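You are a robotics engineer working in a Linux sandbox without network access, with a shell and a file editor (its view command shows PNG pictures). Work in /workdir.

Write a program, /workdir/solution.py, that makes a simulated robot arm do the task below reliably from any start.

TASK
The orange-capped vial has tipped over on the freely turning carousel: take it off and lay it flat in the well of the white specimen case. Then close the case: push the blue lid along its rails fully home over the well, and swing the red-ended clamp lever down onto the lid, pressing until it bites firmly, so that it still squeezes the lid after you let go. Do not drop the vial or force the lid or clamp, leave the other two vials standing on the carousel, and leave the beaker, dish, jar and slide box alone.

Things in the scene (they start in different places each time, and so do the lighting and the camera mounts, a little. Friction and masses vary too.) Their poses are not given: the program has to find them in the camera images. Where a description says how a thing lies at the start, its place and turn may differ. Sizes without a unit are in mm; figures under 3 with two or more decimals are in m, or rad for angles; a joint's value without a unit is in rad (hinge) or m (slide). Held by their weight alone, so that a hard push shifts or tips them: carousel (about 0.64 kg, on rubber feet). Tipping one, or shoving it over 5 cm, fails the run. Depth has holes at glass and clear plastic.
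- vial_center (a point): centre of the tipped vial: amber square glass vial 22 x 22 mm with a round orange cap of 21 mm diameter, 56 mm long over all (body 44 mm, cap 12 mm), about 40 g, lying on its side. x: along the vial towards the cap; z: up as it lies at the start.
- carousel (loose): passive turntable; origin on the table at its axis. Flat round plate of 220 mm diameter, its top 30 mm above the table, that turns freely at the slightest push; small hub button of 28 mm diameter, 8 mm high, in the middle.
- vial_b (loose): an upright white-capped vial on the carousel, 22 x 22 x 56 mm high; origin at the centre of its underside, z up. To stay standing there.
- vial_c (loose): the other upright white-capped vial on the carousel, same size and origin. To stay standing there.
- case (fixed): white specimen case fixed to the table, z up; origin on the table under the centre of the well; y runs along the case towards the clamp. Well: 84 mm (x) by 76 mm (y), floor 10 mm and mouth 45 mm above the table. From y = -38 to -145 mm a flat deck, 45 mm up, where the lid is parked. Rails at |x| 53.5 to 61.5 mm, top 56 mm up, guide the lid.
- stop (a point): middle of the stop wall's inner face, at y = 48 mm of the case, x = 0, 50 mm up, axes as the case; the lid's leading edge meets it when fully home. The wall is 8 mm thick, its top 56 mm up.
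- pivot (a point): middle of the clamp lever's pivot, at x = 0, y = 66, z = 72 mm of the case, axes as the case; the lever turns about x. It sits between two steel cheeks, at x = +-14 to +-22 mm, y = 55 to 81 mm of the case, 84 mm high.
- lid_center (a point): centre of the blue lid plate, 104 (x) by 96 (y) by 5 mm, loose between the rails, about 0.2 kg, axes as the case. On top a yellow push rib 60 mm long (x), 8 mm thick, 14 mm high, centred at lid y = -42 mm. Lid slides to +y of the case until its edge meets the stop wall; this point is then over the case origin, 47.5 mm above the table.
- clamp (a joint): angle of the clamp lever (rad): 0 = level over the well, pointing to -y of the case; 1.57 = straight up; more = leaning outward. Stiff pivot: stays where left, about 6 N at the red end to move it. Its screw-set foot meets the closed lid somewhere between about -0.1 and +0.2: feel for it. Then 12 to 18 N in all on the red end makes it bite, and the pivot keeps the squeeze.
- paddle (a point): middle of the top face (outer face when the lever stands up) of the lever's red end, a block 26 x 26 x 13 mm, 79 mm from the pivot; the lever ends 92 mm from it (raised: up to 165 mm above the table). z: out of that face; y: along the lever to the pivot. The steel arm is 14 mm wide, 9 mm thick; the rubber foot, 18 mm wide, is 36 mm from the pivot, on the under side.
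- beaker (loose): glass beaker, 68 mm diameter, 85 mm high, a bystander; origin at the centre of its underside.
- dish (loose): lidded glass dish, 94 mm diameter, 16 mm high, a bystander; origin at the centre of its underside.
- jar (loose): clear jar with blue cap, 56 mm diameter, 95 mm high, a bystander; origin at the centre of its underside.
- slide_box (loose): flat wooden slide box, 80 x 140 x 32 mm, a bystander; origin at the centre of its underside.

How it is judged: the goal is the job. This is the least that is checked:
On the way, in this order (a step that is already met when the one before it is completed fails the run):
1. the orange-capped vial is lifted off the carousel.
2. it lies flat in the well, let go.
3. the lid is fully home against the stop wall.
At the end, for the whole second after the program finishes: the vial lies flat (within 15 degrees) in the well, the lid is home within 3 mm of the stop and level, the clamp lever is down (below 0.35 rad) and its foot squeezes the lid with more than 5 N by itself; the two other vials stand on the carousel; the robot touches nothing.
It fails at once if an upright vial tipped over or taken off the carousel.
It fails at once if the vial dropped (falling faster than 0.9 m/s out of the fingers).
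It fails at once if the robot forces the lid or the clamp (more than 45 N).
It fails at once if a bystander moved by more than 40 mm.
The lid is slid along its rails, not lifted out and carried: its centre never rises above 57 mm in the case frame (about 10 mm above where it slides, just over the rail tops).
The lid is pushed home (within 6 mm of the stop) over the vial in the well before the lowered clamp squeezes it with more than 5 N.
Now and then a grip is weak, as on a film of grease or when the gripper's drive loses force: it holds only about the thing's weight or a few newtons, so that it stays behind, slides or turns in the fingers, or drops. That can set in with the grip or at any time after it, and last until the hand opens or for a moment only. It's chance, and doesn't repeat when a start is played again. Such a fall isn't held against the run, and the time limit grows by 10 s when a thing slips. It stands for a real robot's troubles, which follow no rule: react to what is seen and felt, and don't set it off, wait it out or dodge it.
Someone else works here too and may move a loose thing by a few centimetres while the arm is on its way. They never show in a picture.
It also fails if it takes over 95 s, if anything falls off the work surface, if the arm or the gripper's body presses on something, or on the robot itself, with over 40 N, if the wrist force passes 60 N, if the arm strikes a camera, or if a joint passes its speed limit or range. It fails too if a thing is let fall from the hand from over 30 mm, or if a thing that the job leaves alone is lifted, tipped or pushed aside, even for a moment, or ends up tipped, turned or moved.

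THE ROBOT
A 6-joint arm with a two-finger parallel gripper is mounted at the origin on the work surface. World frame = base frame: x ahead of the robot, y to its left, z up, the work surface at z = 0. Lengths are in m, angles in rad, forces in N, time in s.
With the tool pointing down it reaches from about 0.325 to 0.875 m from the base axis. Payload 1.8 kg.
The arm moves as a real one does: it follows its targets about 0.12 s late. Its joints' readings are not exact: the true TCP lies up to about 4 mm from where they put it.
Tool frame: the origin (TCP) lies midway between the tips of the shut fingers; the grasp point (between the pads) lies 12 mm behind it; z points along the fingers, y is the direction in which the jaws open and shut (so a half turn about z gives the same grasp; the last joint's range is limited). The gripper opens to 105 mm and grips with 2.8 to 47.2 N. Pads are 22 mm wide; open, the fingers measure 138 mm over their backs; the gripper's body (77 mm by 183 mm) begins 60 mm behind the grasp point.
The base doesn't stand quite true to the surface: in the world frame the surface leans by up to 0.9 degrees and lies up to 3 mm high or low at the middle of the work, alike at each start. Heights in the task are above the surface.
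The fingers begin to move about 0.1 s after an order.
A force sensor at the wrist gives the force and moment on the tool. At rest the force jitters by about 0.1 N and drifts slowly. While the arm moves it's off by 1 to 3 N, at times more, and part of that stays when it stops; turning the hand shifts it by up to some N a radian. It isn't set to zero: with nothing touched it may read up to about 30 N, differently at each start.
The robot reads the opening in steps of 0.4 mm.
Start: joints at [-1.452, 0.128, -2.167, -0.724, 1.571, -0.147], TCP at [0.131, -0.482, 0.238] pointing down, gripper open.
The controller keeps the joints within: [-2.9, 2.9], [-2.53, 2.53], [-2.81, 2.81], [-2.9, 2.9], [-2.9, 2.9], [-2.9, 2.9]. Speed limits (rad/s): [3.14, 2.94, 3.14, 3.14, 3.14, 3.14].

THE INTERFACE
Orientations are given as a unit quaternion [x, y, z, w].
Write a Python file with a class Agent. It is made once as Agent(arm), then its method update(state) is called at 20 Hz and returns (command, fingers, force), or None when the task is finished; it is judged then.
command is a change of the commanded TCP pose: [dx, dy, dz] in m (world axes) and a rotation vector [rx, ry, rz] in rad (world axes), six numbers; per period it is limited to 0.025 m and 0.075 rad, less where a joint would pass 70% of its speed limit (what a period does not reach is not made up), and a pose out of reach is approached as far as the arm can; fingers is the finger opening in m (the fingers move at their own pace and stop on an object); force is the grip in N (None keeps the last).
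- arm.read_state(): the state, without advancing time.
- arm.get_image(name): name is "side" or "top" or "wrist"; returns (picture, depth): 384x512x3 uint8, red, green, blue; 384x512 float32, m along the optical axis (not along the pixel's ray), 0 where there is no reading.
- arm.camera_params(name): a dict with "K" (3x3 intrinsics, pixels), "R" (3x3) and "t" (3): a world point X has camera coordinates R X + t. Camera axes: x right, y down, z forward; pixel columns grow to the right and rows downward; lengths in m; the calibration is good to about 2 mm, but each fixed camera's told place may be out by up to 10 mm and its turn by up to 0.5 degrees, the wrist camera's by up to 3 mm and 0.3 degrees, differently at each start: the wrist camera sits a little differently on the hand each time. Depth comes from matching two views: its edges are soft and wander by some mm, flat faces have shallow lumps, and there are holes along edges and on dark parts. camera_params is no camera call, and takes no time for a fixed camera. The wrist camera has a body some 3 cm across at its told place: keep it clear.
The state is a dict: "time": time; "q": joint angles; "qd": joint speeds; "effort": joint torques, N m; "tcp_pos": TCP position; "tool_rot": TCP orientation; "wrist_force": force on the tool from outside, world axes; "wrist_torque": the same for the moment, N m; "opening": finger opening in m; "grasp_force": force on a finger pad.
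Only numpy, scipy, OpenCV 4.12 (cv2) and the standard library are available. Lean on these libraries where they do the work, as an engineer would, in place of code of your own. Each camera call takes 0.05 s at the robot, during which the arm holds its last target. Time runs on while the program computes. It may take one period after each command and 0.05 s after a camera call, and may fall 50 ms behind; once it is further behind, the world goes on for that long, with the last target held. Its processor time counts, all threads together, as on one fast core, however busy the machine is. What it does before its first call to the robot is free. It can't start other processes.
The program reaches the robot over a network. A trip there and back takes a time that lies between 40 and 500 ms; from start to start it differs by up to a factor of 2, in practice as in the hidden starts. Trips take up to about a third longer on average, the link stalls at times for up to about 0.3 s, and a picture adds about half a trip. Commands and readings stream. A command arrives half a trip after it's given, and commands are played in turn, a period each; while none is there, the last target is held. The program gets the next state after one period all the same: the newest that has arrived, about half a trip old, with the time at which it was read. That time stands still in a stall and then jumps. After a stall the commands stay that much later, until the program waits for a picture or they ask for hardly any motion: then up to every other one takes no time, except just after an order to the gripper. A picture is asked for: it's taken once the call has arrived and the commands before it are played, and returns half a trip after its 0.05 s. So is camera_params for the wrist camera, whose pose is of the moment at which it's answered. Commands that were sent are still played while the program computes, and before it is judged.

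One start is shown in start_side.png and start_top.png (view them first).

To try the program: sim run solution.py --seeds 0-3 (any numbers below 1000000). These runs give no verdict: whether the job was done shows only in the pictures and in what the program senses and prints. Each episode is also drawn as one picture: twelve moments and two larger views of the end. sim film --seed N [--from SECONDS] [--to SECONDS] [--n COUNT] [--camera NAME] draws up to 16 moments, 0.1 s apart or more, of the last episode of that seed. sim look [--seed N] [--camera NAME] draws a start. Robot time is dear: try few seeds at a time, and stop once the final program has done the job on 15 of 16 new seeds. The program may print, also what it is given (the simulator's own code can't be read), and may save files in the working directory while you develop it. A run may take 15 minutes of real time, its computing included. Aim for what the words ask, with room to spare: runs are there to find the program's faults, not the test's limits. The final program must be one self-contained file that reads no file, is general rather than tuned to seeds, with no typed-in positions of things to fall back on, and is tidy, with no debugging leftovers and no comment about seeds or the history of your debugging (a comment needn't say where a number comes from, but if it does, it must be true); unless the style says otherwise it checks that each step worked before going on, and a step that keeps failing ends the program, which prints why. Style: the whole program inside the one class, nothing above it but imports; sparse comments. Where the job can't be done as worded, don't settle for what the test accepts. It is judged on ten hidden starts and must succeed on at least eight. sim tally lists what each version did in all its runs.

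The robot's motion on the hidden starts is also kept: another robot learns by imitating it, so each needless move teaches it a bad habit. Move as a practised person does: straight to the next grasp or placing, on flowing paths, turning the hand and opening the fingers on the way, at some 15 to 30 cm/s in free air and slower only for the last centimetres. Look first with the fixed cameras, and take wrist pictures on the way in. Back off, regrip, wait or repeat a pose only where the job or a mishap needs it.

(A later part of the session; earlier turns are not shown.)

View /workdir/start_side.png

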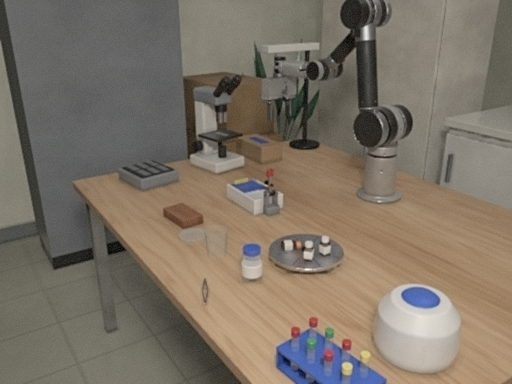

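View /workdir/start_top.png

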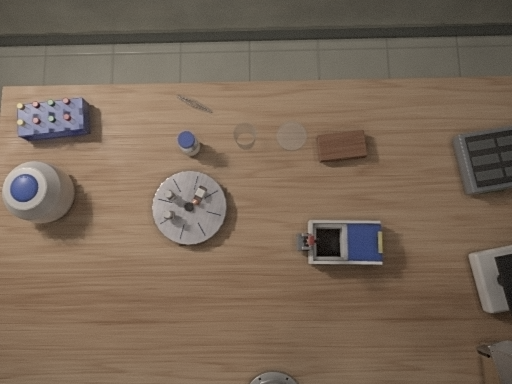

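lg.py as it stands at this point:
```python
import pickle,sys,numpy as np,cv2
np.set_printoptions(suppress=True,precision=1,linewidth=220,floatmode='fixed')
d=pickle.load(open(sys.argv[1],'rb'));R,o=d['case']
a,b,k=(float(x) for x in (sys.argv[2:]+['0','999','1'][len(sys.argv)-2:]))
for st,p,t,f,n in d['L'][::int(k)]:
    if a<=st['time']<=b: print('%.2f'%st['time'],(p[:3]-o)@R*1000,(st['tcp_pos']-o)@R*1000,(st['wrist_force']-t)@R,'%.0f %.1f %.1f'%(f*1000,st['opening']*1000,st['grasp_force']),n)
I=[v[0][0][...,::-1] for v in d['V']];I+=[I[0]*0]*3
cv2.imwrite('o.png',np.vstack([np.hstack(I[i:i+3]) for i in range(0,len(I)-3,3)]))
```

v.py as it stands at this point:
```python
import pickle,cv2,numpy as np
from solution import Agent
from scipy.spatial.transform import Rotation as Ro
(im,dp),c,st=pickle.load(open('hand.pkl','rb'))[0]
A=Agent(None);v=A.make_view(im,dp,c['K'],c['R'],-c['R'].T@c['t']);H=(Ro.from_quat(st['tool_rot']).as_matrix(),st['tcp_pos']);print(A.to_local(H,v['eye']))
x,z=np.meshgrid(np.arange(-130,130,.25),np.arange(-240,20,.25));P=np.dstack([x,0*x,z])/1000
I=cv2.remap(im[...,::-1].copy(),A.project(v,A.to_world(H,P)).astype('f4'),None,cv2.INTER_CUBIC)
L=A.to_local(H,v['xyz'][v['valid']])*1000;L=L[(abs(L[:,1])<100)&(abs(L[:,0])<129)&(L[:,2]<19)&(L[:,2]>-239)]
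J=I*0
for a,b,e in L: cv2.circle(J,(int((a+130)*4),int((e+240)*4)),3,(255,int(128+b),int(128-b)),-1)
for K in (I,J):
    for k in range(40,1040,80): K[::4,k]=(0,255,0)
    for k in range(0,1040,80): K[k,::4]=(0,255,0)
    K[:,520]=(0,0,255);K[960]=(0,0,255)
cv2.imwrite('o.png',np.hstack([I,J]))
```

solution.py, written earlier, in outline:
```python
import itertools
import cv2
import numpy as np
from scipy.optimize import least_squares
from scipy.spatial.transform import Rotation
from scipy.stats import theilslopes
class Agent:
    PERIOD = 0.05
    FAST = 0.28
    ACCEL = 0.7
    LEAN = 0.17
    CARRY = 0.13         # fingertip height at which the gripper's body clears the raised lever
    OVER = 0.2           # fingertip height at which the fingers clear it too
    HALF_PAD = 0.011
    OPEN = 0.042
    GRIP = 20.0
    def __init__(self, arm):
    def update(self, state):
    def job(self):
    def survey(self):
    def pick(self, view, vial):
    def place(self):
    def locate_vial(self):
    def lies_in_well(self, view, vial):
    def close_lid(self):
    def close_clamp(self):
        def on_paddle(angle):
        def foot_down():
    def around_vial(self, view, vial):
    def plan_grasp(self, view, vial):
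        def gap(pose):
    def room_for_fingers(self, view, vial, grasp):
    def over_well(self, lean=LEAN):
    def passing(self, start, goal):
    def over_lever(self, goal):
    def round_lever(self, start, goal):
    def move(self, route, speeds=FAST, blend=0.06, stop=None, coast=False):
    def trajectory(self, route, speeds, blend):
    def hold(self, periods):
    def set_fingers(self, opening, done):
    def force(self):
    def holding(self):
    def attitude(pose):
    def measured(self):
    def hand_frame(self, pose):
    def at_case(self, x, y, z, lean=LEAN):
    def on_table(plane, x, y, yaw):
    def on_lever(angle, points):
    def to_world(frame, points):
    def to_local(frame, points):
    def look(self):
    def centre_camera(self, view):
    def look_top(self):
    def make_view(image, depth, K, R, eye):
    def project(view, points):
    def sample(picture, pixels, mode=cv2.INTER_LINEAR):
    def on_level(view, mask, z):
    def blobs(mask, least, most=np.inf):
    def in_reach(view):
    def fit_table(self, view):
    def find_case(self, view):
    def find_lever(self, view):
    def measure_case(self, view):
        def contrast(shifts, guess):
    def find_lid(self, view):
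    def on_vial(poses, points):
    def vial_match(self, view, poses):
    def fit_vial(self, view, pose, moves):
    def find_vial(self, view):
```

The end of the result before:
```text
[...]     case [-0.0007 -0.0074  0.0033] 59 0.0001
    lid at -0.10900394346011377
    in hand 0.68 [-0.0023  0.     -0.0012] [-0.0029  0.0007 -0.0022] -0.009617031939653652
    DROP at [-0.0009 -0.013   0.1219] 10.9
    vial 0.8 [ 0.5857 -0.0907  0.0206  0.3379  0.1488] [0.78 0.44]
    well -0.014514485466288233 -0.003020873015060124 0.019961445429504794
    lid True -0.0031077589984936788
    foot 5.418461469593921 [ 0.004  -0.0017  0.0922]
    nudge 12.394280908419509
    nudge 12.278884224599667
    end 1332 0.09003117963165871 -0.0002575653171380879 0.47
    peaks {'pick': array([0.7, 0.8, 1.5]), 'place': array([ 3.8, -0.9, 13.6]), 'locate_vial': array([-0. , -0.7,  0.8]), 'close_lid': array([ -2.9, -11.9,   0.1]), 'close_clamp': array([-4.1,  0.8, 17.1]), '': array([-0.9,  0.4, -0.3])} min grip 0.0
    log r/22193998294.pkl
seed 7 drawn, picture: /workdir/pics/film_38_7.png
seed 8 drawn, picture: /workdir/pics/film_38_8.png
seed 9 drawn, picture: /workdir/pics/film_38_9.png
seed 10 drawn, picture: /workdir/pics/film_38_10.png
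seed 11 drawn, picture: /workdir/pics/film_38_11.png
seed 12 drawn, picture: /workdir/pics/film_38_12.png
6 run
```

```bash
cd /workdir; cat > mos.py <<'E'
import pickle,sys,numpy as np,cv2
rows=[]
for a in sys.argv[1:]:
    f,k=a.split(':');V=pickle.load(open(f'r/{f}.pkl','rb'))['V'];rows.append(np.hstack([V[int(i)][0][0][...,::-1] for i in k.split(',')]))
cv2.imwrite('o.png',np.vstack(rows))
E
python3 mos.py 22165966127:2,3,4,7 22168007092:2,3,4,7 22177278081:1,2,3,4 22171743206:2,3,4,5  22169815960:3,4,5,6; python3 lg.py r/22169815960.pkl 0 99 | awk '/close_lid|close_clamp/' | sed -n '35,90p' | awk 'NR%2==0';python3 mos.py 22165966127:2,3,4,7 22168007092:2,3,4,7 22177278081:1,2,3,4 22171743206:2,3,4,5  22169815960:3,4,5,6
```

View /workdir/o.png

```text
22.09 [   0.0 -100.4   56.0] [  -2.1 -136.4   55.0] [-0.2 -0.8 -0.3] 0 0.4 0.3 close_lid/move
22.19 [ -0.0 -90.4  56.0] [  -0.9 -126.0   56.8] [-0.8 -0.9  0.3] 0 0.4 0.3 close_lid/move
22.29 [  0.0 -80.4  56.0] [  -0.4 -115.6   57.2] [-1.4 -0.7 -0.3] 0 0.4 0.4 close_lid/move
22.39 [  0.0 -70.5  56.0] [  -0.2 -105.4   57.1] [-1.3 -1.0  0.8] 0 0.4 0.5 close_lid/move
22.49 [ -0.0 -62.9  56.0] [ -0.1 -95.3  57.1] [-1.0 -1.3  0.9] 0 0.4 0.5 close_lid/move
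22.59 [  0.0 -60.3  56.0] [ -0.1 -85.2  57.0] [-0.2 -1.3  0.4] 0 0.4 0.5 close_lid/move
22.69 [ -0.0 -59.6  56.0] [ -0.0 -75.1  57.0] [-1.0 -1.3 -0.3] 0 0.4 0.4 close_lid/move
22.78 [ -0.0 -58.9  56.0] [  0.0 -66.8  57.0] [-1.1 -0.4  0.6] 0 0.4 0.3 close_lid/move
22.89 [ -0.0 -58.2  56.0] [  0.2 -61.4  57.2] [-0.3 -0.3 -0.2] 0 0.4 0.3 close_lid/move
22.99 [ -0.0 -57.4  56.0] [  0.2 -60.3  57.1] [-0.2 -0.9  0.4] 0 0.4 0.4 close_lid/move
23.09 [  0.0 -56.7  56.0] [  0.1 -60.0  57.0] [-0.2 -1.5  1.4] 0 0.4 0.4 close_lid/move
23.18 [ -0.0 -56.0  56.0] [ -0.1 -59.2  56.6] [-0.1 -1.4  1.0] 0 0.4 0.4 close_lid/move
23.29 [ -0.0 -55.3  56.0] [ -0.1 -58.2  56.6] [ 0.1 -0.9 -0.2] 0 0.4 0.3 close_lid/move
23.39 [ -0.0 -54.6  56.0] [ -0.2 -57.5  56.8] [-0.6 -2.1 -1.1] 0 0.4 0.9 close_lid/move
23.49 [  0.0 -53.9  56.0] [ -0.2 -57.3  57.1] [-1.3 -4.0 -0.4] 0 0.4 1.9 close_lid/move
23.59 [  0.0 -55.4  56.2] [ -0.2 -57.2  57.4] [-2.0 -6.3 -0.2] 0 0.4 3.1 close_clamp/move
23.69 [ -0.0 -61.6  57.6] [ -0.1 -57.1  57.8] [-2.5 -8.4 -0.2] 0 0.4 4.0 close_clamp/move
23.78 [ -0.0 -67.2  63.5] [ -0.1 -57.0  58.1] [-2.9 -9.8 -0.2] 0 0.4 4.7 close_clamp/move
23.89 [  0.0 -67.4  76.6] [ -0.1 -57.0  58.3] [-3.0 -9.4 -0.1] 0 0.4 4.5 close_clamp/move
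23.99 [  0.0 -61.7  92.8] [  0.2 -57.2  58.4] [-2.4 -2.8 -0.4] 0 0.4 1.4 close_clamp/move
24.09 [ -0.0 -47.5 107.8] [  1.5 -58.8  59.5] [ 0.1 -0.0 -0.7] 0 0.4 0.0 close_clamp/move
24.18 [ -0.0 -28.0 124.6] [  1.8 -61.2  66.4] [ 0.1 -0.7 -1.5] 0 0.4 0.0 close_clamp/move
24.29 [ -0.0  -7.5 142.4] [  2.5 -62.3  84.5] [ 1.5  0.1 -0.3] 0 0.4 0.0 close_clamp/move
24.39 [ -0.0  13.1 160.2] [  1.8 -58.1 103.8] [ 0.1 -1.9  0.6] 0 0.4 0.0 close_clamp/move
24.49 [ -0.0  34.1 176.5] [ -0.3 -39.5 118.0] [ 0.1 -0.5 -0.4] 0 0.4 0.0 close_clamp/move
24.58 [  0.0  55.8 186.9] [ -0.2 -21.0 133.9] [ 1.0  0.4 -0.8] 0 0.4 0.0 close_clamp/move
24.69 [ -0.0  76.7 189.9] [  0.2   1.3 153.8] [-0.9 -0.5  0.4] 0 0.4 0.0 close_clamp/move
24.79 [  0.0  96.6 190.0] [  0.4  21.7 171.7] [-0.6  1.0  0.1] 0 0.4 0.0 close_clamp/move
```

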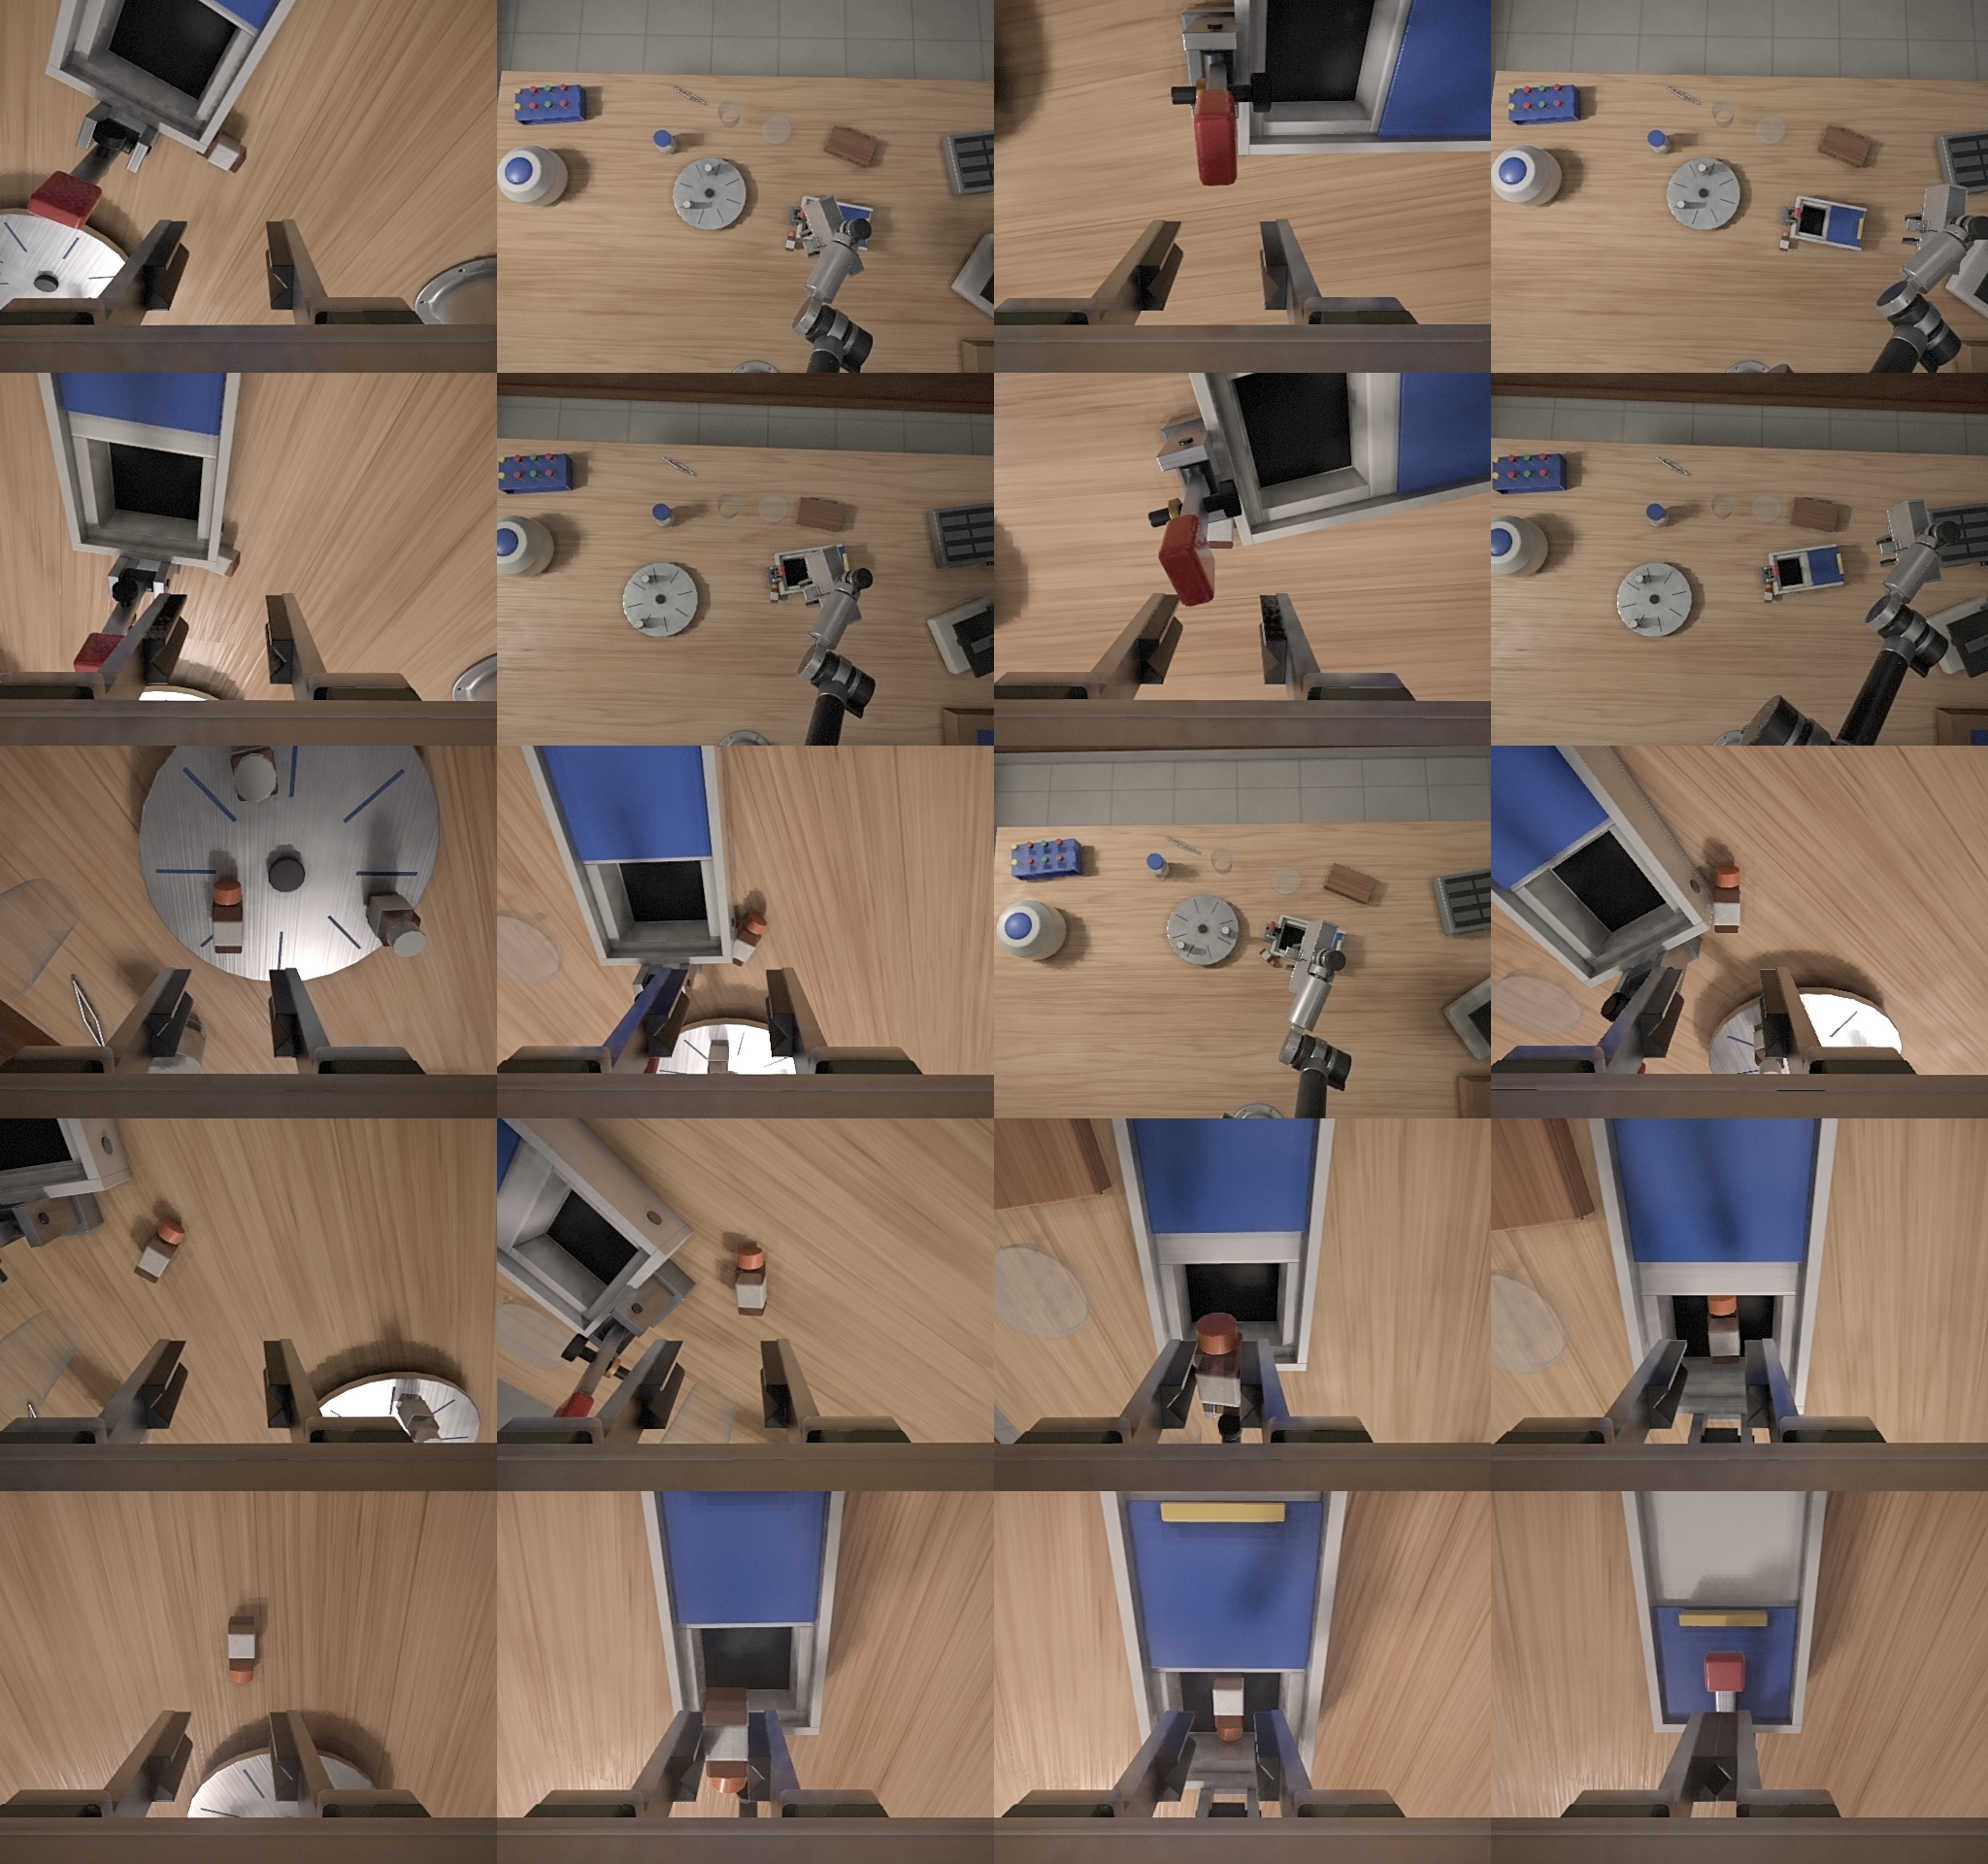

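```bash
cd /workdir; cat > v.py <<'E'
import pickle,cv2,numpy as np
from solution import Agent
T=[]
for f,i in (('22169815960',-1),('22171743206',-1),('22193998294',-1),('22169815960',-3),('22171743206',-3),('22193998294',-3)):
    d=pickle.load(open(f'r/{f}.pkl','rb'));A=Agent(None);A.case=d['case'];a=d['V'][i][0];v=A.make_view(*a);print(A.find_lid(v))
    x,y=np.meshgrid(np.arange(70,-70,-.25),np.arange(-150,70,.25));P=np.dstack([x,y,0*x+50])/1000
    m=A.project(v,A.to_world(A.case,P)).astype('f4');I=cv2.remap(a[0][...,::-1].copy(),m,None,cv2.INTER_CUBIC)
    k=cv2.remap(v['warm'],m,None,cv2.INTER_LINEAR)<-.3;I[::3,::3][k[::3,::3]]=(0,255,0)
    for yy in (48,-48): I[int((yy+150)*4),::3]=(0,0,255)
    T.append(I)
cv2.imwrite('o.png',np.vstack([np.hstack(T[:3]),np.hstack(T[3:])]))
E
python3 v.py
```

View /workdir/o.png

```text
-0.007592882293041094
-0.0022155804028301876
-0.0002575653171380879
-0.09194904161462875
-0.1114647917334866
-0.10900394346011377
```

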